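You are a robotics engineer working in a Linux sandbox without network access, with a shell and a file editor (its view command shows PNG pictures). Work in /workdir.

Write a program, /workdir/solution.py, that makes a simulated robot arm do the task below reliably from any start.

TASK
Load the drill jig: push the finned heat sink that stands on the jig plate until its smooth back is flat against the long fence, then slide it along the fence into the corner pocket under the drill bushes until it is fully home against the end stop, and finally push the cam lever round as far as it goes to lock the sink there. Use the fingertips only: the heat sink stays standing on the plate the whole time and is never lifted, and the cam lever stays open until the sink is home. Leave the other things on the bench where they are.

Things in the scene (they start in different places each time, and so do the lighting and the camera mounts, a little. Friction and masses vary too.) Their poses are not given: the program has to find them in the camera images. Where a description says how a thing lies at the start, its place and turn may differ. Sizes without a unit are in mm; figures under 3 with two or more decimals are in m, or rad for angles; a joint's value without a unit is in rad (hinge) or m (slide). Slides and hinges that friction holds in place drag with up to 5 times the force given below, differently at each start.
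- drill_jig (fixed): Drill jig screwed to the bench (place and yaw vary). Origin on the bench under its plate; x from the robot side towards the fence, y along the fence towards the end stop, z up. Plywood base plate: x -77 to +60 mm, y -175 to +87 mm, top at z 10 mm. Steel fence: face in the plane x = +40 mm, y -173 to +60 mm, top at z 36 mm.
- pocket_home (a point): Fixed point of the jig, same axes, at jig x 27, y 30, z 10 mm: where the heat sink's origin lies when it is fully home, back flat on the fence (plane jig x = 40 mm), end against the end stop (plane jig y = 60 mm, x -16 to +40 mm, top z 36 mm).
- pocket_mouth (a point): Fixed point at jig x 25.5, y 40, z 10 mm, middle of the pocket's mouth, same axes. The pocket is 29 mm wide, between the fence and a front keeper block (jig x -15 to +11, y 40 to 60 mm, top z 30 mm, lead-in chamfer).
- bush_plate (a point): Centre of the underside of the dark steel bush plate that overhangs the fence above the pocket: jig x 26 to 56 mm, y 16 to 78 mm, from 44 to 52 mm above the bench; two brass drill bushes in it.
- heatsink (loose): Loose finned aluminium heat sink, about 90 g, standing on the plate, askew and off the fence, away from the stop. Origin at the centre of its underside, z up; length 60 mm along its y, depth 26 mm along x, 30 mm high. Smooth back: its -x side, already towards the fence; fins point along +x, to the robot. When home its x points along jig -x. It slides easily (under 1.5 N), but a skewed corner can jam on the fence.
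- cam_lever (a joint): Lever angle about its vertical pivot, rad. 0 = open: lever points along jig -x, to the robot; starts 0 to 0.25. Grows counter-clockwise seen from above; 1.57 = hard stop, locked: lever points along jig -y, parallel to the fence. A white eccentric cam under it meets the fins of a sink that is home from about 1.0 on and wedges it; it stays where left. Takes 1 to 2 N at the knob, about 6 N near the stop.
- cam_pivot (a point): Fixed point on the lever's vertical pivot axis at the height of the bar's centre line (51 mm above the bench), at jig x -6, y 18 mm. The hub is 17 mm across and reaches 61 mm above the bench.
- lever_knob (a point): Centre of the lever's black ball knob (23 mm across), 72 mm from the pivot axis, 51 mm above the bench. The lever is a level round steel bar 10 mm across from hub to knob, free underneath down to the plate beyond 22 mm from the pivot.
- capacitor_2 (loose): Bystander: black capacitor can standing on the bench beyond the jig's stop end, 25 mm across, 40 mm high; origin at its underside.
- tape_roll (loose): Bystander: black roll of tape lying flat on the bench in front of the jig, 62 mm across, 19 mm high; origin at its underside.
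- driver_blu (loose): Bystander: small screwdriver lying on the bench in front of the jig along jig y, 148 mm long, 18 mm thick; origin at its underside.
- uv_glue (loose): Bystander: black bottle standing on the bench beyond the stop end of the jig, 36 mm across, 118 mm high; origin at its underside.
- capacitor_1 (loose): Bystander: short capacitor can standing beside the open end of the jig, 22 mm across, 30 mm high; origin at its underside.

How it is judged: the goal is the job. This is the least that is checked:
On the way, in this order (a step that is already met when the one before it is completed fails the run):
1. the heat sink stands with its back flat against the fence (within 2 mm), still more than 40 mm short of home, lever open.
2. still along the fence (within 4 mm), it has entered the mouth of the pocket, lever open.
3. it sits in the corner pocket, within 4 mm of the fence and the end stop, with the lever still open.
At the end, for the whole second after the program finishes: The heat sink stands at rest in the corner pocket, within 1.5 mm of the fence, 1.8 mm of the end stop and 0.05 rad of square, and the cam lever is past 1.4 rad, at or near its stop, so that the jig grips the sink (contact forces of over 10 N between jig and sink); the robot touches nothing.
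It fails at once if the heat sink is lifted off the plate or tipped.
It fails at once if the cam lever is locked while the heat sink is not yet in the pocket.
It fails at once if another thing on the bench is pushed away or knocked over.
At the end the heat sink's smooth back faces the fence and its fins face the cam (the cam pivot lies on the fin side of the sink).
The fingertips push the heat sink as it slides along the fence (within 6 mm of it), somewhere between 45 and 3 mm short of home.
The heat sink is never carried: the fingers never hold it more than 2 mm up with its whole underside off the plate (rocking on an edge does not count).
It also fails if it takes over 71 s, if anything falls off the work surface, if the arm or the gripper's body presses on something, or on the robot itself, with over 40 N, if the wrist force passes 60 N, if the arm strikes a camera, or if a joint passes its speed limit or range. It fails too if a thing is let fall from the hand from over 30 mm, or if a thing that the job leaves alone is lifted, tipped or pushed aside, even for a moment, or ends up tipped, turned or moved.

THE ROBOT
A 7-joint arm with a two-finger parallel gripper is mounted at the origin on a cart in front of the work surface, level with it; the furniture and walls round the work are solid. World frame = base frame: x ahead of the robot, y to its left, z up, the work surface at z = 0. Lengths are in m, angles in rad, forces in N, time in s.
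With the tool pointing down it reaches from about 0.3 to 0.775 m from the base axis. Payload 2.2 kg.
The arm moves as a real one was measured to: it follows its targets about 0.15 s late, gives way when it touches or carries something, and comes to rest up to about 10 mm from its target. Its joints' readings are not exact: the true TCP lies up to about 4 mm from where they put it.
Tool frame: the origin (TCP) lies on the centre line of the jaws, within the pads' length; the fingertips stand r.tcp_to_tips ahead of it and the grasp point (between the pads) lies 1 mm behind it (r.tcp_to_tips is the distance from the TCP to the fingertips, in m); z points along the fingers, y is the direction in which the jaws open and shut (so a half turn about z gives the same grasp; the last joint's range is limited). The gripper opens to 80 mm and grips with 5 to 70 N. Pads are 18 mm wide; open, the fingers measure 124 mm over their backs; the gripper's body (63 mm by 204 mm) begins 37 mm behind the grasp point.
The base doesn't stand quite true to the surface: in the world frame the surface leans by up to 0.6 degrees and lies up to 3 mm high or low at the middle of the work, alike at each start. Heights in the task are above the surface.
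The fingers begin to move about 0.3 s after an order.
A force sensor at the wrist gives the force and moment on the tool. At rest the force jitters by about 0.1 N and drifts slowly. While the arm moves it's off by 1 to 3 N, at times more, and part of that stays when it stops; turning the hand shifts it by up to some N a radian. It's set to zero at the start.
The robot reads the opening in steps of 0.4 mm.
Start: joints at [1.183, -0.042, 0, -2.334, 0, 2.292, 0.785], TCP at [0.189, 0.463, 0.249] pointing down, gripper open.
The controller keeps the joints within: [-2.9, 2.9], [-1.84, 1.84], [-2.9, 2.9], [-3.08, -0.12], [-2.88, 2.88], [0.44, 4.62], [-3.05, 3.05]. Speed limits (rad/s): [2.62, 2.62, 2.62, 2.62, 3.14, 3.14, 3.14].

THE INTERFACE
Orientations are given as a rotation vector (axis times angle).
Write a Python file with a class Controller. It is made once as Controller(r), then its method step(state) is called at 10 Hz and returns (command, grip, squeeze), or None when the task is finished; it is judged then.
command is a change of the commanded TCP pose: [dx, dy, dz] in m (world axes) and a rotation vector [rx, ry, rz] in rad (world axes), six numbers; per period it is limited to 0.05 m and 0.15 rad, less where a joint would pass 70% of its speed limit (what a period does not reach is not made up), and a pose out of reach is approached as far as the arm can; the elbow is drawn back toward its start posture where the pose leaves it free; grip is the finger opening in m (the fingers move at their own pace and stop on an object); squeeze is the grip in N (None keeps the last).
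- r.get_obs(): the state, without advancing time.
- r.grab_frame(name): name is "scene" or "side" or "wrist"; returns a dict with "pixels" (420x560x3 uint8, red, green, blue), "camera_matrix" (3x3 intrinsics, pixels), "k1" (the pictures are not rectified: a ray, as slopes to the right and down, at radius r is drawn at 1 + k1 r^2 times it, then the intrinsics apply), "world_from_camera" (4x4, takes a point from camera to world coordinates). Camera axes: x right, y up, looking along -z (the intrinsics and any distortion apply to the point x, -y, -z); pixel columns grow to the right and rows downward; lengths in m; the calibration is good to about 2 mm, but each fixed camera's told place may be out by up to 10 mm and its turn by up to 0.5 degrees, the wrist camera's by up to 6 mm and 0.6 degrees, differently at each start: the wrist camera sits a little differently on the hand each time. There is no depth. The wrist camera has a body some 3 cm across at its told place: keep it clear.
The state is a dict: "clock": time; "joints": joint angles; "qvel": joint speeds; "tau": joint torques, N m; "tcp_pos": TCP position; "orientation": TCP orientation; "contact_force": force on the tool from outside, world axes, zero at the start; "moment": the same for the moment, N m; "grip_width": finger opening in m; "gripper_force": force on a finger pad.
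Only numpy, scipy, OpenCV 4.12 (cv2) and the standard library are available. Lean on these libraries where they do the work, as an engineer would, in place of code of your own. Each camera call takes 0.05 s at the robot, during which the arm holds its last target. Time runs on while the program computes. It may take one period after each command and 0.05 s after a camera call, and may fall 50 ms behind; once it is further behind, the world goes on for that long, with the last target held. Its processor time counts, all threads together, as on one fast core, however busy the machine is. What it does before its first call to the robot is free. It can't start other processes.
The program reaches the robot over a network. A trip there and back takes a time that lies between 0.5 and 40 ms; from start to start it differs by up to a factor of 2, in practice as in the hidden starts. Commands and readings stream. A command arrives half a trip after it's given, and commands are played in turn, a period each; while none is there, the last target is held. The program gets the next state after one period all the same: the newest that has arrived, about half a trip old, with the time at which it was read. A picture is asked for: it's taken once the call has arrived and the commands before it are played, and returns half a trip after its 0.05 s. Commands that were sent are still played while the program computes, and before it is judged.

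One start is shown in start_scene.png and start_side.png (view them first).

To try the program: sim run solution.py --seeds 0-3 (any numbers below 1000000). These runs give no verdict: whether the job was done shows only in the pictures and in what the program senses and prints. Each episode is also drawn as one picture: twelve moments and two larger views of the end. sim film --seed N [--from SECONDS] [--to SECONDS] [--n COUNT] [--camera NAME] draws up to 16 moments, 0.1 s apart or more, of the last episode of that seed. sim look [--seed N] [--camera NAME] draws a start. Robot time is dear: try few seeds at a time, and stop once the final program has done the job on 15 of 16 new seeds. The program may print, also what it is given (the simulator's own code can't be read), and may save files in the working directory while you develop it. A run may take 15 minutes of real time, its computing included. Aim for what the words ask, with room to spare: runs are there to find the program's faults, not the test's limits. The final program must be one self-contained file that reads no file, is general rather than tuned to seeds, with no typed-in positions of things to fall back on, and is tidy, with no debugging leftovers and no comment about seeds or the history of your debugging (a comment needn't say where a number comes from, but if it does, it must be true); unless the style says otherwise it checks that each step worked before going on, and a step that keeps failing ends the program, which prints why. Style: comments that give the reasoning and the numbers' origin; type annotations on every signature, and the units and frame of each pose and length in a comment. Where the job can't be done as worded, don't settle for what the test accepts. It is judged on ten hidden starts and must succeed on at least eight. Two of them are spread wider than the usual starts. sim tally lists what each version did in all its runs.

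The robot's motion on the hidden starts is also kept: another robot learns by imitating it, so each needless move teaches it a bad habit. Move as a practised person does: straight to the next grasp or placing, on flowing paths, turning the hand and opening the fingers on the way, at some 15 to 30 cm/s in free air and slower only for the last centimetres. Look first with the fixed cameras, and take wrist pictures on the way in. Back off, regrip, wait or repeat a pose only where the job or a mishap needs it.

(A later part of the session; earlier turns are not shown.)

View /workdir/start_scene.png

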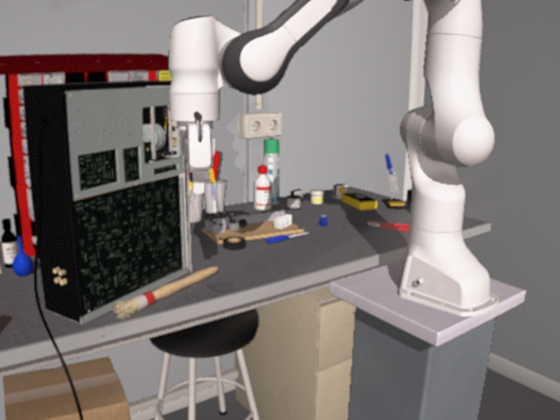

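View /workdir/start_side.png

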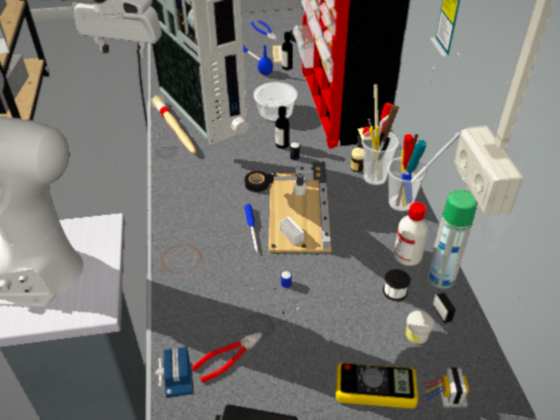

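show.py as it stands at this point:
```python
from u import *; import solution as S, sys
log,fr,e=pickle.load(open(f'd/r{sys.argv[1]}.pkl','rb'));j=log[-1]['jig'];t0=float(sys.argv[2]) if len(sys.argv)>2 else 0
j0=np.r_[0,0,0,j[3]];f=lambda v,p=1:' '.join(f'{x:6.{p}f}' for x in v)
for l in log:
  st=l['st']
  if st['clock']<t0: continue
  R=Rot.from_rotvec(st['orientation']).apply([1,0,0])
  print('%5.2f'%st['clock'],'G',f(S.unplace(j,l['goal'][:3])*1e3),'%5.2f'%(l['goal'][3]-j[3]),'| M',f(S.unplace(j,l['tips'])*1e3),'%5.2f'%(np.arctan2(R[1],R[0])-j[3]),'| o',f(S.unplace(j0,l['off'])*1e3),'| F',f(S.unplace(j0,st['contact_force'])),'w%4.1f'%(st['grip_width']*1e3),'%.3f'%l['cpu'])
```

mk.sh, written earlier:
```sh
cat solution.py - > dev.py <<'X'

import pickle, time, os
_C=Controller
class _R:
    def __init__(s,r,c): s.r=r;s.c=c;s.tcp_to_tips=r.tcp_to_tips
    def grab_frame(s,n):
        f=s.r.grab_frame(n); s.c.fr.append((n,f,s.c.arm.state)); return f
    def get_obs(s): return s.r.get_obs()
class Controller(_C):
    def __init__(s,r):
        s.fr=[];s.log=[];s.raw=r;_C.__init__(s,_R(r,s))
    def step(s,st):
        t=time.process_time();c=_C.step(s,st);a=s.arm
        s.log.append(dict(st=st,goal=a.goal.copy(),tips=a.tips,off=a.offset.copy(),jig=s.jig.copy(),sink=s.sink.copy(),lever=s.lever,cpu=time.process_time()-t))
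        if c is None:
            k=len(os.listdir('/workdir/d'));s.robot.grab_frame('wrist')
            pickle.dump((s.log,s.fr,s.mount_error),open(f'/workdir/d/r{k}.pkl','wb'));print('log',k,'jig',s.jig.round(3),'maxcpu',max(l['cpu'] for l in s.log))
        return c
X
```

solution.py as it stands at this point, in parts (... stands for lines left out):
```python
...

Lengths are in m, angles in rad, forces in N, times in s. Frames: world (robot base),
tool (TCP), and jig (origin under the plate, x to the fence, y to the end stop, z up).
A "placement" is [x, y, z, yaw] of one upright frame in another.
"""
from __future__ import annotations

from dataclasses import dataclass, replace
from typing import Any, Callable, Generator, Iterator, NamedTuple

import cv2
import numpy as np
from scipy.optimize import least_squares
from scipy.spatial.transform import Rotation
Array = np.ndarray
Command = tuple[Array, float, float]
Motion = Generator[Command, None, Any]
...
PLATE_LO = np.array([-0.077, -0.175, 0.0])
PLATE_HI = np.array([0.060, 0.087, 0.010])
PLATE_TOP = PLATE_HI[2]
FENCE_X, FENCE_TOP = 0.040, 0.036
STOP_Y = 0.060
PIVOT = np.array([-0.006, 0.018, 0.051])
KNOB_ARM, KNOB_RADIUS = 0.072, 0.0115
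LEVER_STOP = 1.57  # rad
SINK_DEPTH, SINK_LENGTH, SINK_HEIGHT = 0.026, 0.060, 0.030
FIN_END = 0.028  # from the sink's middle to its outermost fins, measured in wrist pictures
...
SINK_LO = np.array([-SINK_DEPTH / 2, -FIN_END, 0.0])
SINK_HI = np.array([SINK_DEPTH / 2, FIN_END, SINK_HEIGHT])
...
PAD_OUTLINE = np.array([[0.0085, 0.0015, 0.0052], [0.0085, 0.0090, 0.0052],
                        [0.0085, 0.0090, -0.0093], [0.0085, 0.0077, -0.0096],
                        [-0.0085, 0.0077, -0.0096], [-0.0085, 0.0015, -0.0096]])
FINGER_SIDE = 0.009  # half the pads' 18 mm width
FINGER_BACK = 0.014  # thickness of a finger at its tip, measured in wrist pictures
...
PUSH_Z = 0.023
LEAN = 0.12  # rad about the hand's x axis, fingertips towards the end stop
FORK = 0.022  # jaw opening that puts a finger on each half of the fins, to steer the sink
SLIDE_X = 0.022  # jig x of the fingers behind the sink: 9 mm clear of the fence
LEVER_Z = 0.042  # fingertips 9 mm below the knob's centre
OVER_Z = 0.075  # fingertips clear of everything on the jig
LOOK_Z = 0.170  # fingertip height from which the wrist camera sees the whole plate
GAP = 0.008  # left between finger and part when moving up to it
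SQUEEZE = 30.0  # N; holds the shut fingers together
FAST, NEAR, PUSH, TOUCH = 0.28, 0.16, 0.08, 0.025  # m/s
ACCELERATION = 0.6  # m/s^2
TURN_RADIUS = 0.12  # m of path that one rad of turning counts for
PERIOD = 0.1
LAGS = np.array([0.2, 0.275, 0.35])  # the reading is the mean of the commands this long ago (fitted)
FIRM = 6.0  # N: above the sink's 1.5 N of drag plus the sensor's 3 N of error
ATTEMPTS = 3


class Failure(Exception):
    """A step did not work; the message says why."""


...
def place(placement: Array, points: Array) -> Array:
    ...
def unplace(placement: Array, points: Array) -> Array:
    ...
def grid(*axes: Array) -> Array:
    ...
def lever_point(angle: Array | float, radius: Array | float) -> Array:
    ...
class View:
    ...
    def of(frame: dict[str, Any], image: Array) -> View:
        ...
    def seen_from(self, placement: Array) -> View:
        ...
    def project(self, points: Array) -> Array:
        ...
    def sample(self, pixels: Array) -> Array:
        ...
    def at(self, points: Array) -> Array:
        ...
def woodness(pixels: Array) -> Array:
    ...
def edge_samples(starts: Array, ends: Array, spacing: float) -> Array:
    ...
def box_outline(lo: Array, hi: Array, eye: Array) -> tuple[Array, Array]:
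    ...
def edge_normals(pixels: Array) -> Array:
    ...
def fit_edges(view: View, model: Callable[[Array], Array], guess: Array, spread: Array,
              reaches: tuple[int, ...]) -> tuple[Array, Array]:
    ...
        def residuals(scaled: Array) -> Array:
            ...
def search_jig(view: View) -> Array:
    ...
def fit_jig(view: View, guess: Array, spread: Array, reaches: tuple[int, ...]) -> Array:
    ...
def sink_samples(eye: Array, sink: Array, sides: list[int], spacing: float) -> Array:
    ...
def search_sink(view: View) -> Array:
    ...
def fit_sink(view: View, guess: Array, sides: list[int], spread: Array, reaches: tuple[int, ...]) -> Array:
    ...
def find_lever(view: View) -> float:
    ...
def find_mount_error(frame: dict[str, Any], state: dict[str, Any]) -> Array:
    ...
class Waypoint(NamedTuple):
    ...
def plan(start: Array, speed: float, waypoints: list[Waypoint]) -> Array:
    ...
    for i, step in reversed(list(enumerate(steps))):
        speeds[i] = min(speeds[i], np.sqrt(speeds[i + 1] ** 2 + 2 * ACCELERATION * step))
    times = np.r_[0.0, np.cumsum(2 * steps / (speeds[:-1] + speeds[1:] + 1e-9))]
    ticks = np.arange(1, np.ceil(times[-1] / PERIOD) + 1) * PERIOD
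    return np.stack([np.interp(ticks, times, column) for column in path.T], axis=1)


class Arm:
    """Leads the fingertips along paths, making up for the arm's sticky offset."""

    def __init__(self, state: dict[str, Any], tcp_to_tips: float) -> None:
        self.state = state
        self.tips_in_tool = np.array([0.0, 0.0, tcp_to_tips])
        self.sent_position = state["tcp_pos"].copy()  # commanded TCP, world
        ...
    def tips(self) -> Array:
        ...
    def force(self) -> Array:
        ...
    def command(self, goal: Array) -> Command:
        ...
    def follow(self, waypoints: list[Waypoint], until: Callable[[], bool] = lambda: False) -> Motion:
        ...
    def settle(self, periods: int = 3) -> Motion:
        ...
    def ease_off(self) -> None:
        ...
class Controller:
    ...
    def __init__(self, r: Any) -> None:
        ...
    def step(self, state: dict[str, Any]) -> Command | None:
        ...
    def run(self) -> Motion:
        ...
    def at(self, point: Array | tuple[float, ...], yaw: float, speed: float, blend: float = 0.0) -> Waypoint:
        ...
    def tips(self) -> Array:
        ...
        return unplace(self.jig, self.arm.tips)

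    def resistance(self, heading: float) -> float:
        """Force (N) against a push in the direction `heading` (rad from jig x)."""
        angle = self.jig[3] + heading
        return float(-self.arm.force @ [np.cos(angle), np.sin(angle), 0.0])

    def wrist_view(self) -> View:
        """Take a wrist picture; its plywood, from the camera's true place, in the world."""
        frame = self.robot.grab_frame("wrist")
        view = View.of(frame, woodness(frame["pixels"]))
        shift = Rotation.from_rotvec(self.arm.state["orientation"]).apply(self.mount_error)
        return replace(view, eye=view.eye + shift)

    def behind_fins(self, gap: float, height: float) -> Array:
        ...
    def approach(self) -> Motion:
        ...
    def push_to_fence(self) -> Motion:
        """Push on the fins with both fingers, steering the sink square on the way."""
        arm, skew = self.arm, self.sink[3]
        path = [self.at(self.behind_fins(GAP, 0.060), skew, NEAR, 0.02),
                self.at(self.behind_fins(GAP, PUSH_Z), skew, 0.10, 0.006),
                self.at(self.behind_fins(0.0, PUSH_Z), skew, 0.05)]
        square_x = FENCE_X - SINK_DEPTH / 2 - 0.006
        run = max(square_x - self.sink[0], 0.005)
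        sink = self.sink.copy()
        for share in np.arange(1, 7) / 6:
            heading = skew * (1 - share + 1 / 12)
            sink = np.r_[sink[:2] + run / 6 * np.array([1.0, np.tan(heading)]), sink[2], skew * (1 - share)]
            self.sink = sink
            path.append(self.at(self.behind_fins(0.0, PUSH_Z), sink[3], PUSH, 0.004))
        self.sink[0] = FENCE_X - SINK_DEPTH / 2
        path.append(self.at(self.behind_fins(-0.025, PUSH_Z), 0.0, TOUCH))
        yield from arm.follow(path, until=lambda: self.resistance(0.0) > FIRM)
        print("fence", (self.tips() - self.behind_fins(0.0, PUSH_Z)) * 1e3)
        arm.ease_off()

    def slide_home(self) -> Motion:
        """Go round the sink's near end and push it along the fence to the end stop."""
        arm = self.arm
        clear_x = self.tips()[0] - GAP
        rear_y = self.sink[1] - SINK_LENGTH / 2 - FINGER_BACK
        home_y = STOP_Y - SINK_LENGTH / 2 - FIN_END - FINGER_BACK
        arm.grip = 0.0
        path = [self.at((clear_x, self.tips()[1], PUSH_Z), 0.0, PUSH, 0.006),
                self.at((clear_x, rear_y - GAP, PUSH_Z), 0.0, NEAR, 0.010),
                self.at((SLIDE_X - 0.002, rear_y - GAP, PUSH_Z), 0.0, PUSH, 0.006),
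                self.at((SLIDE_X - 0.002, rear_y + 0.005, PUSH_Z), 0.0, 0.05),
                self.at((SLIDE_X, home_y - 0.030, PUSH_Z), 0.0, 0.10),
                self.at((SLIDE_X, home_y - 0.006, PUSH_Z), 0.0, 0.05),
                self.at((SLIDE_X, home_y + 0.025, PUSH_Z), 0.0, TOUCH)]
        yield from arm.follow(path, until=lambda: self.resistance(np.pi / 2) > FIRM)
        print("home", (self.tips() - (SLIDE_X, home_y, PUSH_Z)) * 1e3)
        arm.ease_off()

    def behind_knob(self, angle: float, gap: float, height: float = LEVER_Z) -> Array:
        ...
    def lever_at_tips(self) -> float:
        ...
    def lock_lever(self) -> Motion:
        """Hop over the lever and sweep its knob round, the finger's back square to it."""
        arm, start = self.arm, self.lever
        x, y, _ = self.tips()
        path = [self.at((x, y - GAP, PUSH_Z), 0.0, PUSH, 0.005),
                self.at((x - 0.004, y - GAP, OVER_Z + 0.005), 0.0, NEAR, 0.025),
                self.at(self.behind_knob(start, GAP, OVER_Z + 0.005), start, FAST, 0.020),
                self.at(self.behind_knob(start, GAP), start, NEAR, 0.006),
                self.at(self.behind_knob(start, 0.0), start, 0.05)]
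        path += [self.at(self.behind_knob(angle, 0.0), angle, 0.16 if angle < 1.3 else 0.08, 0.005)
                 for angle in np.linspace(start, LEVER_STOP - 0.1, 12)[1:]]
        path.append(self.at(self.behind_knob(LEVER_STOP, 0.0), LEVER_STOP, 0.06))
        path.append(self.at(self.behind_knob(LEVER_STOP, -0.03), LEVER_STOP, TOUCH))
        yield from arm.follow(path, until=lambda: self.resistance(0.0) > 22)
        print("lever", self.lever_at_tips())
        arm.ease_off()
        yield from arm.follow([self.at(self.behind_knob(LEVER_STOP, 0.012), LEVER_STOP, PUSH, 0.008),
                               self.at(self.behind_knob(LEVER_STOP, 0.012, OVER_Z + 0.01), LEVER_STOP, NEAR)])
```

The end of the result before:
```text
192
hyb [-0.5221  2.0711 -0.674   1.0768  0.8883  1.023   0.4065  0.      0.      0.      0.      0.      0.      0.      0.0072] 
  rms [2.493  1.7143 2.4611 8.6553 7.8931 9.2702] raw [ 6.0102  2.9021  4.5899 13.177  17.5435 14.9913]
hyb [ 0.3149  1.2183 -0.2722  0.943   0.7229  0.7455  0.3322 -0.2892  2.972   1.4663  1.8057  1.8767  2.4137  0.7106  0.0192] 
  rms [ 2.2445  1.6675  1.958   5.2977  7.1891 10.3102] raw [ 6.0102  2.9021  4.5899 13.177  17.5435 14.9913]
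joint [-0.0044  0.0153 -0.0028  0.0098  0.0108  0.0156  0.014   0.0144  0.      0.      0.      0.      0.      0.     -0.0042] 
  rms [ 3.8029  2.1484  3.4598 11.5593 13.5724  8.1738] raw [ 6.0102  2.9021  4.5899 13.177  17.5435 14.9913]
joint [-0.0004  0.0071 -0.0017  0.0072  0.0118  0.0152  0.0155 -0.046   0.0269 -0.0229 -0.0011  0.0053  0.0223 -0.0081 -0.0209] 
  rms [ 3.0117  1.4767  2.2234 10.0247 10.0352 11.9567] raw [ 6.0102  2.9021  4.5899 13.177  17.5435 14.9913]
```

```bash
cd /workdir; python3 - <<'E'
s=open('solution.py').read()
a=s.index('class Arm:'); 
s=s[:a]+'''def jacobian(joints: Array, tcp: Array) -> Array:
    """6 x 7 Jacobian (world axes) of the point `tcp` (m, world) of the hand."""
    rotation, origin, axes, origins = np.eye(3), np.zeros(3), [], []
    for (a, d, alpha), angle in zip(LINKS, joints):
        origin = origin + rotation @ [a, -d * np.sin(alpha), d * np.cos(alpha)]
        rotation = rotation @ Rotation.from_euler("XZ", [alpha, angle]).as_matrix()
        axes.append(rotation[:, 2])
        origins.append(origin)
    return np.vstack([np.cross(axes, tcp - np.array(origins)).T, np.transpose(axes)])


class Arm:
    """Leads the fingertips along paths.

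    Joint friction leaves the soft arm some 7 mm behind its target, so that on turning back
    it would not move at all for the first 15 mm. The command therefore leads the path by
    what friction takes, and the error still seen is taken off as well.
    """

    def __init__(self, state: dict[str, Any], tcp_to_tips: float) -> None:
        self.tips_in_tool = np.array([0.0, 0.0, tcp_to_tips])
        self.readings: deque[tuple[Array, Array]] = deque(maxlen=10)  # tips and force, newest last
        self.read(state)
        self.sent_position = state["tcp_pos"].copy()  # m, world: the commanded TCP
        self.sent_rotation = Rotation.from_rotvec(state["orientation"])
        x_axis = self.sent_rotation.apply([1.0, 0.0, 0.0])
        self.goal = np.r_[self.tips, np.arctan2(x_axis[1], x_axis[0])]  # as in Waypoint.pose
        self.speed = 0.0  # m/s, of the goal
        self.lean = 0.0  # rad
        self.grip = state["grip_width"]  # m
        self.drag = np.zeros(7)  # share of each joint's friction that acts, -1 to 1
        self.offset = np.zeros(3)  # m, world: where the tips are, less where they were aimed
        self.touching_until = 0.0  # s; till then, giving way is not taken for an offset
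        self.aims = deque([np.r_[state["clock"] - 1.0, self.tips]], maxlen=10)  # time, tips

    def read(self, state: dict[str, Any]) -> None:
        """Take in a new state."""
        self.state = state
        self.rotation = Rotation.from_rotvec(state["orientation"])
        self.tips = state["tcp_pos"] + self.rotation.apply(self.tips_in_tool)  # m, world
        self.readings.append((self.tips, state["contact_force"]))

    def hand_rotation(self, yaw: float) -> Rotation:
        """Tool orientation (world): fingers down, at the present lean, tool x at `yaw`."""
        return Rotation.from_euler("xz", [np.pi + self.lean, yaw])

    def friction_lead(self, twist: Array) -> Array:
        """Shift (m) and turn (rad), world axes, that overcome friction in a move by `twist`."""
        jac = jacobian(self.state["joints"], self.tips)
        # Friction turns over as a joint runs back some 3 mrad, so that the lead does not chatter.
        self.drag = np.clip(self.drag + np.linalg.pinv(jac) @ twist / 0.003, -1.0, 1.0)
        stiffness = jac.T @ np.diag(HAND_STIFFNESS) @ jac + np.diag(JOINT_STIFFNESS)
        return jac @ np.linalg.solve(stiffness, JOINT_FRICTION * self.drag)

    def command(self, goal: Array) -> Command:
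        """One period's command towards a pose as in Waypoint.pose."""
        now = self.state["clock"]
        if now > self.touching_until:
            times, *axes = np.transpose(self.aims)
            expected = [np.interp(now - LAGS, times, axis).mean() for axis in axes]
            self.offset = np.clip(0.6 * self.offset + 0.4 * (self.tips - expected), -0.015, 0.015)
        before = self.hand_rotation(self.goal[3])
        self.lean = min(self.lean + LEAN / 15, LEAN)
        rotation = self.hand_rotation(goal[3])
        shift = goal[:3] - self.goal[:3]
        lead = self.friction_lead(np.r_[shift, (rotation * before.inv()).as_rotvec()])
        self.goal, self.speed = goal, float(np.linalg.norm(shift)) / PERIOD
        aim = goal[:3] - self.offset
        self.aims.append(np.r_[now, aim])
        rotation = Rotation.from_rotvec(lead[3:]) * rotation
        position = aim + lead[:3] - rotation.apply(self.tips_in_tool)
        turn = (rotation * self.sent_rotation.inv()).as_rotvec()
        # What exceeds a period's limits would be lost, so it is kept for the next period.
        turn *= min(1.0, 0.145 / (np.linalg.norm(turn) + 1e-9))
        move = position - self.sent_position
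        move *= min(1.0, 0.048 / (np.linalg.norm(move) + 1e-9))
        self.sent_position = self.sent_position + move
        self.sent_rotation = Rotation.from_rotvec(turn) * self.sent_rotation
        return np.r_[move, turn], self.grip, SQUEEZE

    def follow(self, waypoints: list[Waypoint], until: Callable[[], bool] = lambda: False) -> Motion:
        """Follow a path, carrying on at the present speed. Returns whether `until` ended it."""
        goals = plan(self.goal, self.speed, waypoints)
        feeling = waypoints[-1].speed == TOUCH
        last_leg = np.linalg.norm(waypoints[-1].pose[:3] - waypoints[-2].pose[:3]) if feeling else 0.0
        for goal in goals:
            if until():
                return True
            if feeling and np.linalg.norm(goals[-1, :3] - goal[:3]) < last_leg - 0.006:
                self.touching_until = self.state["clock"] + 0.45
            yield self.command(goal)
        return False

    def settle(self) -> Motion:
        """Let the arm catch up with its goal."""
        for _ in range(3):
            yield self.command(self.goal)

    def blocked(self, direction: Array, rise: float, limit: float, periods: int = 1) -> bool:
        """Whether a push along `direction` (unit, world) has met something that does not yield.

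        It has if the tips have stood still for `periods` and the force has grown by `rise`
        within the last second (the sensor's own zero wanders), or if it has reached `limit`.
        """
        tips, forces = (np.array(column) @ direction for column in zip(*self.readings))
        still = tips[-1] - tips[-1 - periods] < 0.001
        return bool(-forces[-1] > limit or (still and np.median(forces[:-3]) - forces[-1] > rise))

    def ease_off(self) -> None:
        """Let the next path start from where the fingertips stand, so that pressing ends."""
        self.goal, self.speed = np.r_[self.tips, self.goal[3]], 0.0


# ========================================================================= the job
class Controller:
    """Runs the job as a generator that yields one command per period."""

    def __init__(self, r: Any) -> None:
        self.robot = r
        self.arm: Arm | None = None
        self.job: Iterator[Command] = self.run()
        self.mount_error = np.zeros(3)  # m, tool frame
        self.jig = np.zeros(4)  # placement in the world
        self.sink = np.zeros(4)  # placement in the jig frame
        self.lever = 0.0  # rad

    def step(self, state: dict[str, Any]) -> Command | None:
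        """The next command, or None when the job is over."""
        if self.arm is None:
            self.arm = Arm(state, self.robot.tcp_to_tips)
        self.arm.read(state)
        return next(self.job, None)

    def run(self) -> Motion:
        """The whole job."""
        try:
            yield from self.approach()
            yield from self.push_to_fence()
            yield from self.slide_home()
            yield from self.lock_lever()
            print("Done: the heat sink is home and the cam lever is locked.")
        except Failure as failure:
            print(f"Stopped: {failure}.")
        yield from self.arm.settle()

    # ---- helpers in the jig frame
    def at(self, point: Array | tuple[float, ...], yaw: float, speed: float, blend: float = 0.0) -> Waypoint:
        """A waypoint from a fingertip position (m) and a hand yaw (rad) in the jig frame."""
        return Waypoint(np.r_[place(self.jig, point), self.jig[3] + yaw], speed, blend)

    def tips(self) -> Array:
        """Measured midpoint of the fingertips (m, jig frame)."""
        return unplace(self.jig, self.arm.tips)

    def direction(self, heading: float) -> Array:
        """Level unit vector (world) at `heading` (rad) from jig x."""
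        return place(np.array([0.0, 0.0, 0.0, self.jig[3] + heading]), [1.0, 0.0, 0.0])

'''+s[s.index('    def wrist_view'):]
s=s.replace('from dataclasses','from collections import deque\nfrom dataclasses')
s=s.replace('''FIRM = 6.0  # N: above the sink's 1.5 N of drag plus the sensor's 3 N of error
''','''LINKS = [(0.0, 0.333, 0.0), (0.0, 0.0, -np.pi / 2), (0.0, 0.316, np.pi / 2), (0.0825, 0.0, np.pi / 2),
         (-0.0825, 0.384, -np.pi / 2), (0.0, 0.0, np.pi / 2), (0.088, 0.0, np.pi / 2)]
HAND_STIFFNESS = np.array([750.0, 750.0, 750.0, 15.0, 15.0, 15.0])
JOINT_STIFFNESS = np.array([40.0, 30.0, 50.0, 25.0, 35.0, 25.0, 10.0])
JOINT_FRICTION = np.array([0.5, 1.4, 0.4, 1.0, 0.7, 0.8, 0.35])
''')
s=s.replace('self.resistance(0.0) > FIRM','arm.blocked(self.direction(0.0), 3.0, 12.0)').replace('self.resistance(np.pi / 2) > FIRM','arm.blocked(self.direction(np.pi / 2), 4.0, 12.0)')
s=s.replace('self.resistance(0.0) > 22','arm.blocked(self.direction(0.0), 6.0, 40.0, 3)')
s=s.replace('''clear_x = self.tips()[0] - GAP''','clear_x = self.tips()[0] - 0.010')
s=s.replace('self.behind_knob(start, GAP','self.behind_knob(start, 0.012')
s=s.replace('''(self.tips() - (SLIDE_X, home_y, PUSH_Z)) * 1e3)
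''','''(self.tips() - (SLIDE_X, home_y, PUSH_Z)) * 1e3)
        if abs(self.tips()[1] - home_y) > 0.006: raise Failure("not home")
''')
open('solution.py','w').write(s)
E
sed -i 's/lever=s.lever,/lever=s.lever,sent=(a.sent_position.copy(),a.sent_rotation.as_rotvec()),/' mk.sh
sh mk.sh; sim run dev.py --seeds 0; python3 show.py 6 2
```

```text
seed 0: ran (13.82 s)
  peaks (forces smoothed over 0.04 s; joint_speed as a share of its limit): {'wrist_N': 21.08, 'joint_speed': 0.36}
  printed:
    fence [ 0.83984291 -0.07338245 -0.3511628 ]
    home [ 0.24207347 -3.01766918 -0.31455   ]
    lever 1.5509320728783536
    Done: the heat sink is home and the cam lever is locked.
    log 6 jig [ 0.549  0.001 -0.001 -0.381] maxcpu 0.12118023300000003
seed 0 drawn, picture: /workdir/pics/film_7_0.png
1 run
 2.01 G -142.7   -7.0  198.3  0.46 | M -209.2   31.7  216.9  0.63 | o    0.8   -6.0    0.4 | F    3.0   -0.8    0.3 w21.9 0.000
 2.11 G -120.1  -20.4  192.0  0.40 | M -184.1   18.0  211.1  0.58 | o    0.9   -5.7    0.8 | F    1.9   -0.1    0.9 w21.9 0.001
 2.21 G  -97.6  -33.9  185.7  0.34 | M -160.0    3.8  204.2  0.51 | o    1.0   -5.7    1.0 | F    0.3   -1.8    0.4 w21.9 0.000
 2.31 G  -78.2  -45.6  179.8  0.29 | M -137.2  -10.3  197.0  0.45 | o    0.9   -5.8    0.9 | F    1.4    0.4    1.7 w21.9 0.000
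 2.41 G  -62.3  -56.4  169.6  0.24 | M -114.9  -24.1  190.2  0.39 | o    0.8   -5.9    0.8 | F    3.7   -0.6   -0.5 w21.9 0.000
 2.51 G  -51.4  -65.7  153.6  0.21 | M  -94.1  -36.8  184.0  0.33 | o    0.5   -5.9    0.7 | F    2.0   -2.8   -1.2 w21.9 0.000
 2.61 G  -47.0  -72.0  136.2  0.20 | M  -76.3  -47.6  176.8  0.28 | o    0.0   -5.6    0.9 | F    2.9   -1.7    0.1 w21.9 0.000
 2.71 G  -46.0  -74.1  120.3  0.19 | M  -62.9  -57.6  165.2  0.24 | o   -0.7   -5.4    1.1 | F    2.5   -0.5   -0.2 w21.9 0.108
 2.87 G  -45.1  -76.1  104.5  0.18 | M  -52.4  -69.8  138.6  0.21 | o   -2.0   -5.3    0.7 | F    3.4   -3.0   -0.4 w21.9 0.000
 2.97 G  -44.2  -78.1   88.7  0.17 | M  -50.9  -70.8  124.6  0.20 | o   -3.3   -4.3    1.0 | F    2.6   -0.9    0.7 w21.9 0.001
 3.07 G  -43.3  -80.1   73.0  0.16 | M  -50.9  -70.4  111.1  0.19 | o   -4.7   -2.8    0.6 | F    2.0   -0.3    0.5 w21.9 0.000
 3.17 G  -42.7  -81.3   58.9  0.16 | M  -50.1  -72.4   97.0  0.18 | o   -5.9   -1.9   -0.4 | F    1.4   -1.5   -0.8 w21.9 0.001
 3.27 G  -42.5  -81.8   47.0  0.16 | M  -47.2  -76.2   82.5  0.17 | o   -6.3   -1.7   -0.8 | F    3.0   -1.3    0.9 w21.9 0.000
 3.37 G  -42.5  -81.9   36.7  0.16 | M  -43.9  -79.8   67.7  0.17 | o   -6.1   -1.9   -1.2 | F    3.0   -2.8   -0.2 w21.9 0.001
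 3.47 G  -42.5  -81.9   27.6  0.16 | M  -41.9  -81.7   53.7  0.16 | o   -5.7   -2.1   -1.9 | F    2.6   -1.7   -0.5 w21.9 0.000
 3.57 G  -39.7  -81.4   23.1  0.16 | M  -41.2  -81.6   41.7  0.16 | o   -5.3   -1.9   -2.7 | F    3.2   -2.6   -0.4 w21.9 0.000
 3.67 G  -34.7  -80.6   23.0  0.16 | M  -41.2  -80.7   32.0  0.16 | o   -5.1   -1.5   -3.3 | F    2.3   -1.6   -0.8 w21.9 0.000
 3.77 G  -28.6  -79.1   23.0  0.13 | M  -40.2  -80.1   25.4  0.16 | o   -4.9   -1.0   -3.6 | F    2.4   -1.5   -0.4 w21.9 0.000
 3.87 G  -21.7  -77.7   23.0  0.10 | M  -35.5  -79.6   23.6  0.16 | o   -4.0   -0.7   -3.3 | F    2.6   -1.0   -1.0 w21.9 0.000
 3.97 G  -14.8  -76.4   23.0  0.06 | M  -27.6  -79.2   25.6  0.14 | o   -2.3   -0.6   -2.3 | F    2.4   -1.8   -0.6 w21.9 0.000
 4.07 G   -7.9  -75.3   23.0  0.03 | M  -21.3  -77.4   27.2  0.12 | o   -1.0   -0.2   -1.0 | F    2.7   -1.9    1.4 w21.9 0.000
 4.17 G   -1.2  -74.6   23.0  0.00 | M  -16.4  -75.3   27.3  0.08 | o   -0.5    0.4   -0.1 | F    2.6   -2.7    0.1 w21.9 0.001
 4.27 G    2.4  -74.5   23.0  0.00 | M  -11.6  -74.1   26.0  0.05 | o   -0.5    0.9    0.4 | F    2.7   -2.0    0.3 w21.9 0.000
 4.37 G    4.9  -74.5   23.0  0.00 | M   -6.0  -73.8   24.6  0.02 | o   -0.6    1.1    0.5 | F    1.4   -1.5   -0.2 w21.9 0.001
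 4.47 G    7.4  -74.5   23.0  0.00 | M   -0.5  -74.0   23.6  0.01 | o   -0.6    1.1    0.5 | F    2.1   -1.0   -0.4 w21.9 0.000
 4.57 G    9.9  -74.5   23.0  0.00 | M    3.4  -74.5   22.9  0.00 | o   -0.6    1.1    0.5 | F    2.7   -1.4    0.1 w21.9 0.000
 4.67 G   12.4  -74.5   23.0  0.00 | M    5.9  -74.6   22.7  0.00 | o   -0.6    1.1    0.5 | F   -1.6   -2.3    3.3 w21.9 0.000
 4.77 G    2.7  -74.6   22.8  0.00 | M    5.8  -74.6   22.6 -0.00 | o   -0.6    1.1    0.5 | F   -3.1   -2.5    3.9 w21.9 0.001
 4.87 G   -3.4  -77.1   23.0  0.00 | M    5.8  -74.6   22.6 -0.00 | o   -0.6    1.1    0.5 | F   -4.7   -1.9    6.1 w21.9 0.001
 4.97 G   -4.2  -84.9   23.0  0.00 | M    4.6  -74.5   21.7 -0.00 | o   -0.6    1.1    0.5 | F    3.9   -1.5    0.7 w21.9 0.000
 5.07 G   -4.2  -97.9   23.0  0.00 | M   -0.7  -75.6   19.1 -0.01 | o   -0.6    1.1    0.5 | F    3.1   -1.7   -1.3 w21.9 0.000
 5.17 G   -4.2 -112.6   23.0  0.00 | M   -5.8  -80.2   17.7 -0.01 | o   -1.9    1.0   -1.6 | F    1.9   -2.5   -1.5 w16.6 0.000
 5.27 G   -2.9 -122.2   23.0  0.00 | M   -6.6  -91.2   18.7 -0.02 | o   -2.4    0.2   -2.5 | F    3.7   -2.0   -0.2 w 7.2 0.002
 5.37 G    4.7 -126.5   23.0  0.00 | M   -4.7 -106.9   21.0 -0.02 | o   -2.1   -1.5   -2.5 | F    2.4   -2.0    0.2 w 1.1 0.000
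 5.47 G   12.7 -126.5   23.0  0.00 | M   -1.7 -121.7   23.6 -0.02 | o   -1.2   -3.6   -1.9 | F    1.6   -3.4    0.1 w 0.4 0.000
 5.57 G   19.1 -124.2   23.0  0.00 | M    2.1 -128.9   25.3 -0.01 | o   -0.8   -4.9   -1.2 | F    1.7   -3.7    0.4 w 0.4 0.001
 5.67 G   20.0 -119.0   23.0  0.00 | M    9.1 -127.4   27.4 -0.00 | o   -0.3   -4.5    0.2 | F    3.5   -2.1    1.2 w 0.4 0.000
 5.77 G   20.0 -114.0   23.0  0.00 | M   16.1 -121.8   28.0  0.00 | o    0.2   -2.7    1.4 | F    4.1   -2.1    0.6 w 0.4 0.000
 5.87 G   20.2 -106.7   23.0  0.00 | M   19.6 -116.2   25.8  0.00 | o    0.3   -0.9    1.7 | F    3.4   -2.7    0.9 w 0.4 0.000
 5.97 G   20.5  -96.7   23.0  0.00 | M   19.6 -112.1   22.6  0.00 | o    0.0    0.2    1.0 | F    3.6   -2.1    1.4 w 0.4 0.000
 6.07 G   20.7  -86.7   23.0  0.00 | M   19.1 -108.1   20.9  0.00 | o   -0.3    0.7    0.3 | F    2.3   -2.2    0.8 w 0.4 0.000
 6.17 G   21.0  -76.7   23.0  0.00 | M   19.5 -101.6   21.2  0.00 | o   -0.4    1.0    0.0 | F    2.0   -3.2    0.4 w 0.4 0.000
 6.27 G   21.3  -66.7   23.0  0.00 | M   20.0  -92.0   22.2  0.00 | o   -0.5    1.6    0.0 | F    1.9   -3.4   -0.1 w 0.4 0.000
 6.37 G   21.6  -56.7   23.0  0.00 | M   20.4  -81.2   23.2  0.00 | o   -0.6    2.4    0.2 | F    2.4   -2.7   -0.3 w 0.4 0.000
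 6.47 G   21.9  -46.8   23.0  0.00 | M   20.6  -70.9   23.6  0.00 | o   -0.7    3.3    0.4 | F    2.0   -2.6    0.0 w 0.4 0.000
 6.57 G   22.0  -39.9   23.0  0.00 | M   20.8  -61.6   23.5  0.00 | o   -0.9    3.7    0.5 | F    1.8   -3.5    0.1 w 0.4 0.000
 6.67 G   22.0  -34.9   23.0  0.00 | M   21.0  -53.1   23.4  0.00 | o   -1.0    3.8    0.6 | F    3.4   -2.1    0.2 w 0.4 0.000
 6.77 G   22.0  -29.9   23.0  0.00 | M   21.4  -45.3   23.2  0.00 | o   -1.1    3.7    0.6 | F    2.4   -2.3    0.1 w 0.4 0.000
 6.87 G   22.0  -24.9   23.0  0.00 | M   21.8  -39.3   23.0  0.00 | o   -1.1    3.5    0.6 | F    2.4   -1.9    1.3 w 0.4 0.000
 6.97 G   22.0  -19.9   23.0  0.00 | M   22.1  -34.9   22.8  0.00 | o   -1.1    3.1    0.5 | F    2.1   -2.5    0.5 w 0.4 0.000
 7.07 G   22.0  -15.9   23.0  0.00 | M   22.3  -30.5   22.7  0.00 | o   -1.0    2.6    0.4 | F    2.0   -2.6    0.8 w 0.4 0.000
 7.17 G   22.0  -13.4   23.0  0.00 | M   22.3  -25.3   22.8  0.00 | o   -0.9    2.2    0.4 | F    2.3   -1.3    1.1 w 0.4 0.000
 7.27 G   22.0  -10.9   23.0  0.00 | M   22.3  -19.9   22.7  0.00 | o   -0.9    2.2    0.4 | F    1.9   -1.7   -0.3 w 0.4 0.000
 7.37 G   22.0   -8.4   23.0  0.00 | M   22.3  -15.8   22.7  0.00 | o   -0.9    2.2    0.4 | F    2.5   -1.7    0.4 w 0.4 0.001
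 7.47 G   22.2  -18.1   22.8  0.00 | M   22.2  -15.0   22.7  0.00 | o   -0.9    2.2    0.4 | F    1.3   -6.6    2.7 w 0.4 0.002
 7.57 G   22.0  -22.9   26.5  0.00 | M   22.2  -15.0   22.7 -0.00 | o   -0.9    2.2    0.4 | F    1.3   -7.2    2.8 w 0.4 0.000
 7.67 G   21.4  -23.0   34.8  0.00 | M   22.6  -16.3   22.6 -0.00 | o   -0.9    2.2    0.4 | F    2.2   -1.1   -0.4 w 0.4 0.002
 7.77 G   20.4  -23.0   48.8  0.00 | M   23.1  -21.0   22.5 -0.00 | o   -0.9    2.2    0.4 | F    2.2   -1.5   -0.5 w 0.4 0.000
 7.87 G   18.6  -22.5   63.9  0.00 | M   24.4  -25.5   26.2 -0.01 | o    0.1    0.8   -0.9 | F    2.9   -2.4   -0.4 w 0.4 0.000
 7.97 G   11.4  -18.3   75.8  0.01 | M   25.9  -24.9   36.3 -0.00 | o    1.6    0.6   -1.6 | F    2.6   -1.8   -0.7 w 0.4 0.000
 8.07 G   -0.2  -10.7   79.9  0.03 | M   25.7  -22.1   51.9 -0.00 | o    3.1    1.3   -1.3 | F    2.1   -0.8   -0.3 w 0.4 0.002
 8.17 G  -14.1   -1.5   80.0  0.05 | M   21.4  -18.4   69.0  0.00 | o    4.3    2.1   -0.1 | F    2.4   -2.7    1.3 w 0.4 0.000
 8.27 G  -32.7   11.0   80.0  0.08 | M   10.0  -12.6   80.1  0.01 | o    4.3    3.0    1.2 | F    4.4   -1.9    1.4 w 0.4 0.000
 8.37 G  -51.8   23.6   80.0  0.10 | M   -9.6   -4.4   81.6  0.03 | o    1.7    3.9    1.3 | F    2.5   -4.1    0.4 w 0.4 0.000
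 8.47 G  -65.9   33.1   80.0  0.12 | M  -29.5    5.9   78.3  0.06 | o   -1.3    4.8    0.2 | F    1.3   -2.9    0.0 w 0.4 0.002
 8.57 G  -76.2   40.0   77.6  0.14 | M  -47.9   18.0   75.0  0.08 | o   -3.6    5.7   -1.5 | F    3.3   -1.6   -1.9 w 0.4 0.001
 8.67 G  -82.2   43.9   67.7  0.15 | M  -62.6   29.0   74.5  0.11 | o   -5.1    6.4   -2.7 | F    2.5   -2.0   -1.4 w 0.4 0.000
 8.77 G  -82.8   44.3   54.9  0.15 | M  -72.6   36.0   76.1  0.13 | o   -5.6    6.5   -2.9 | F    3.4   -0.2    0.2 w 0.4 0.000
 8.87 G  -82.8   44.1   45.9  0.15 | M  -79.1   38.6   74.3  0.14 | o   -5.7    5.5   -2.3 | F    1.6   -1.2   -0.1 w 0.4 0.001
 8.97 G  -82.0   39.1   42.0  0.15 | M  -82.7   38.2   67.0  0.14 | o   -6.0    3.7   -1.2 | F    2.3   -2.4    1.8 w 0.4 0.000
 9.07 G  -81.2   34.1   42.0  0.15 | M  -83.5   36.9   55.9  0.14 | o   -6.1    1.8   -0.7 | F    1.8   -2.2    0.2 w 0.4 0.000
 9.17 G  -81.3   30.0   42.0  0.18 | M  -82.6   34.9   45.2  0.15 | o   -6.1    0.2   -1.5 | F    3.0   -1.1   -1.0 w 0.4 0.000
 9.27 G  -82.1   23.6   42.0  0.27 | M  -81.2   31.9   40.3  0.15 | o   -5.8   -1.0   -2.3 | F    1.5   -0.3    0.9 w 0.4 0.001
 9.37 G  -82.2   15.0   42.0  0.38 | M  -80.0   30.5   40.8  0.16 | o   -5.3   -1.1   -2.3 | F    1.4   -0.2   -0.5 w 0.4 0.000
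 9.47 G  -81.4    6.5   42.0  0.49 | M  -78.7   28.9   42.1  0.21 | o   -4.4   -0.3   -2.0 | F    1.7   -0.2    0.2 w 0.4 0.000
 9.57 G  -79.6   -1.9   42.0  0.60 | M  -78.6   23.9   42.8  0.28 | o   -3.5    0.7   -1.7 | F    1.5    0.6    0.3 w 0.4 0.001
 9.67 G  -76.9  -10.1   42.0  0.72 | M  -78.6   14.7   42.8  0.38 | o   -2.8    0.8   -1.6 | F    1.4   -0.0    1.7 w 0.4 0.001
 9.77 G  -73.3  -17.8   42.0  0.83 | M  -77.1    3.9   42.8  0.49 | o   -1.9    0.3   -1.4 | F    1.3    1.4   -0.1 w 0.4 0.000
 9.87 G  -68.9  -25.2   42.0  0.94 | M  -74.6   -5.6   42.9  0.60 | o   -0.8   -0.3   -1.1 | F    1.2    0.3   -0.8 w 0.4 0.000
 9.97 G  -63.6  -31.9   42.0  1.05 | M  -72.3  -13.3   43.5  0.71 | o   -0.0   -0.5   -0.7 | F   -0.9    1.0   -2.0 w 0.4 0.000
10.07 G  -57.7  -38.1   42.0  1.17 | M  -69.8  -20.1   44.0  0.82 | o    0.3   -0.4   -0.2 | F    0.7    2.2   -1.2 w 0.4 0.000
10.17 G  -52.7  -42.3   42.0  1.25 | M  -66.3  -26.3   43.8  0.94 | o    0.3   -0.2    0.2 | F   -1.6    1.9    1.6 w 0.4 0.001
10.27 G  -49.1  -44.9   42.0  1.31 | M  -61.6  -32.8   43.9  1.05 | o    0.4   -0.0    0.7 | F   -1.3    0.4    0.4 w 0.4 0.001
10.37 G  -45.6  -47.2   42.0  1.37 | M  -56.3  -38.4   43.9  1.15 | o    0.4    0.0    1.1 | F   -0.2   -0.1    1.6 w 0.4 0.000
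10.47 G  -41.8  -49.3   42.0  1.42 | M  -52.6  -42.1   43.8  1.23 | o    0.2    0.2    1.5 | F   -2.2    1.6    4.4 w 0.4 0.000
10.57 G  -38.2  -51.2   42.0  1.48 | M  -50.7  -44.3   43.9  1.30 | o   -0.7    0.6    2.0 | F   -3.9   -0.4    4.7 w 0.4 0.001
10.67 G  -35.1  -52.5   42.0  1.52 | M  -49.1  -46.2   44.0  1.36 | o   -2.1    1.0    2.5 | F   -4.0   -0.5    5.7 w 0.4 0.000
10.77 G  -32.1  -53.8   42.0  1.56 | M  -46.5  -48.3   44.1  1.42 | o   -3.6    1.3    3.0 | F   -6.6   -1.4    5.6 w 0.4 0.000
10.87 G  -29.1  -54.0   42.0  1.57 | M  -43.0  -50.3   44.1  1.47 | o   -4.8    1.5    3.5 | F   -6.8   -2.0    5.3 w 0.4 0.000
10.97 G  -26.6  -54.0   42.0  1.57 | M  -39.0  -52.3   44.2  1.51 | o   -5.7    1.5    4.0 | F   -6.9   -0.9    5.9 w 0.4 0.002
11.07 G  -24.1  -54.0   42.0  1.57 | M  -34.5  -53.7   44.2  1.54 | o   -5.7    1.5    4.0 | F   -5.8   -1.0    5.7 w 0.4 0.000
11.17 G  -21.6  -54.0   42.0  1.57 | M  -33.1  -54.2   44.3  1.56 | o   -5.7    1.5    4.0 | F  -13.0    0.0    9.0 w 0.4 0.002
11.27 G  -19.1  -54.0   42.0  1.57 | M  -33.1  -54.3   44.4  1.56 | o   -5.7    1.5    4.0 | F  -13.9   -0.4   10.8 w 0.4 0.000
11.37 G  -16.6  -54.0   42.0  1.57 | M  -33.0  -54.4   44.5  1.57 | o   -5.7    1.5    4.0 | F  -15.6   -0.1   10.1 w 0.4 0.000
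11.47 G  -36.0  -54.4   43.9  1.57 | M  -32.9  -54.5   44.6  1.57 | o   -5.7    1.5    4.0 | F  -17.3    0.1   10.1 w 0.4 0.002
11.57 G  -42.7  -54.0   45.7  1.57 | M  -33.0  -54.6   44.7  1.57 | o   -5.7    1.5    4.0 | F  -17.7    0.3   11.5 w 0.4 0.000
11.67 G  -43.6  -54.0   54.0  1.57 | M  -33.9  -54.6   44.2  1.57 | o   -5.7    1.5    4.0 | F   -4.9   -0.9   11.2 w 0.4 0.001
11.77 G  -43.6  -54.0   67.3  1.57 | M  -36.0  -54.8   42.9  1.57 | o   -5.7    1.5    4.0 | F    0.1   -0.7    0.2 w 0.4 0.001
11.87 G  -43.6  -54.0   78.8  1.57 | M  -40.0  -55.5   42.8  1.57 | o   -5.0    1.0    1.6 | F   -1.7   -1.0   -1.2 w 0.4 0.001
11.97 G  -43.6  -54.0   84.0  1.57 | M  -36.4  -54.9   51.1  1.57 | o   -2.5    0.8   -0.2 | F    0.4   -0.1   -1.5 w 0.4 0.000
12.07 G  -43.6  -54.0   85.0  1.57 | M  -33.0  -55.0   65.4  1.57 | o    0.6    0.6   -0.7 | F    0.9   -0.0   -0.4 w 0.4 0.000
12.17 G  -43.6  -54.0   85.0  1.57 | M  -33.7  -55.0   79.8  1.57 | o    2.7    0.4    0.4 | F    0.7   -0.3    0.1 w 0.4 0.001
12.27 G  -43.6  -54.0   85.0  1.57 | M  -38.4  -54.6   87.9  1.57 | o    3.0    0.3    1.9 | F   -0.3    0.2    1.0 w 0.4 0.001
12.37 G  -43.6  -54.0   85.0  1.57 | M  -44.5  -54.1   88.7  1.57 | o    1.8    0.3    2.6 | F   -0.4    0.7   -0.2 w 0.4 0.001
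12.47 G  -43.6  -54.0   85.0  1.57 | M  -48.8  -54.4   86.4  1.57 | o    1.8    0.3    2.6 | F   -1.3    0.9    0.1 w 0.4 0.000
```

View /workdir/pics/film_7_0.png

```bash
cd /workdir; sim film --seed 0 --from 3.6 --to 8.1 --n 16 --camera wrist; cp pics/part_0_*.png /tmp/; ls -t pics | head -2
```

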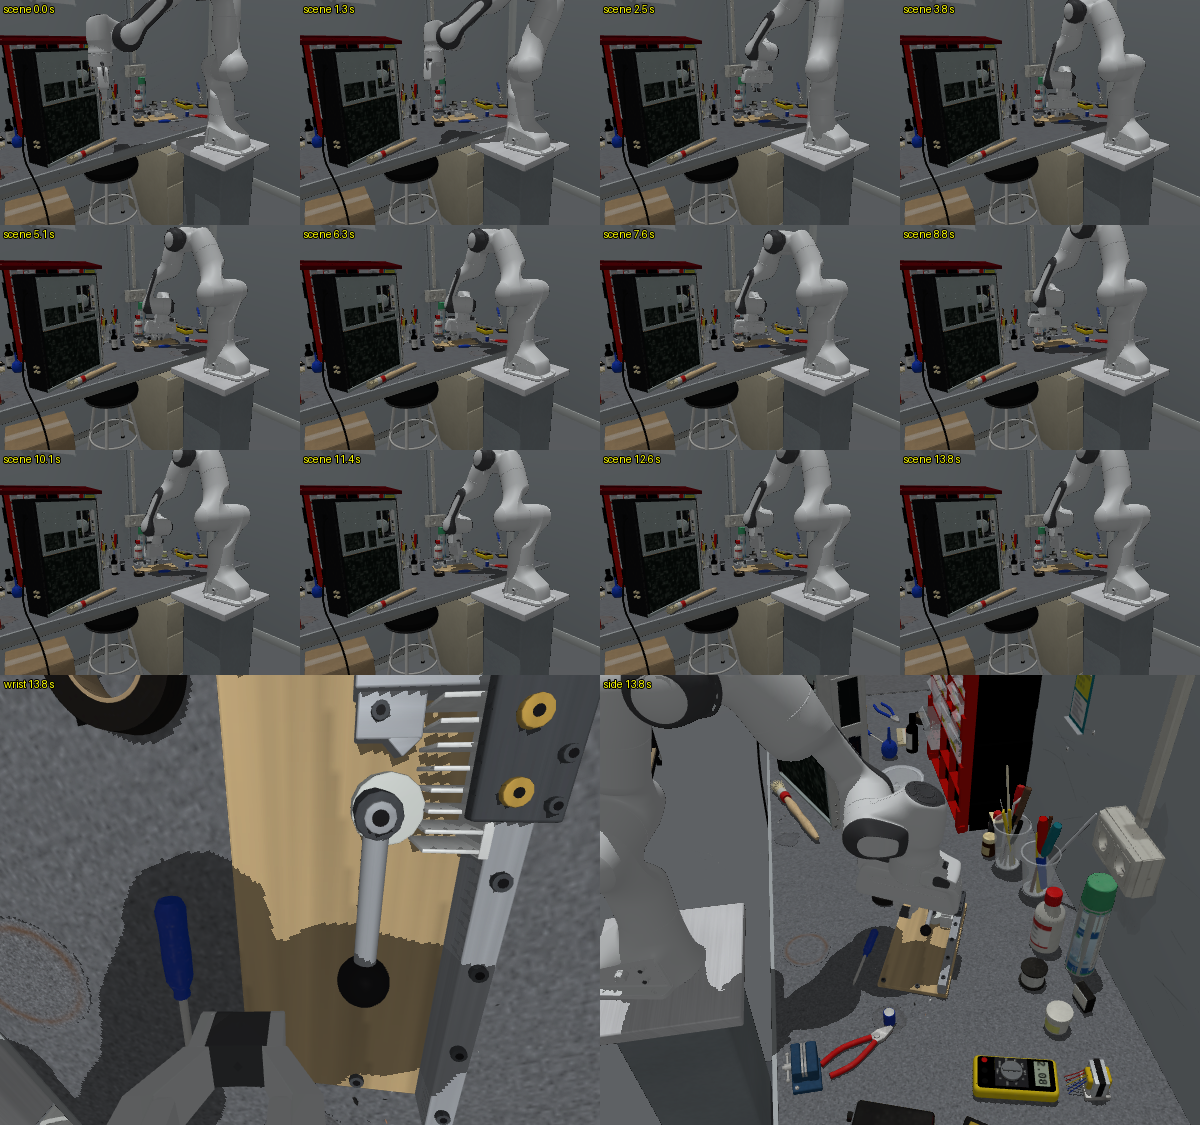

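```text
picture: /workdir/pics/part_1_0.png
part_1_0.png
film_7_0.png
```

View /workdir/pics/part_1_0.png

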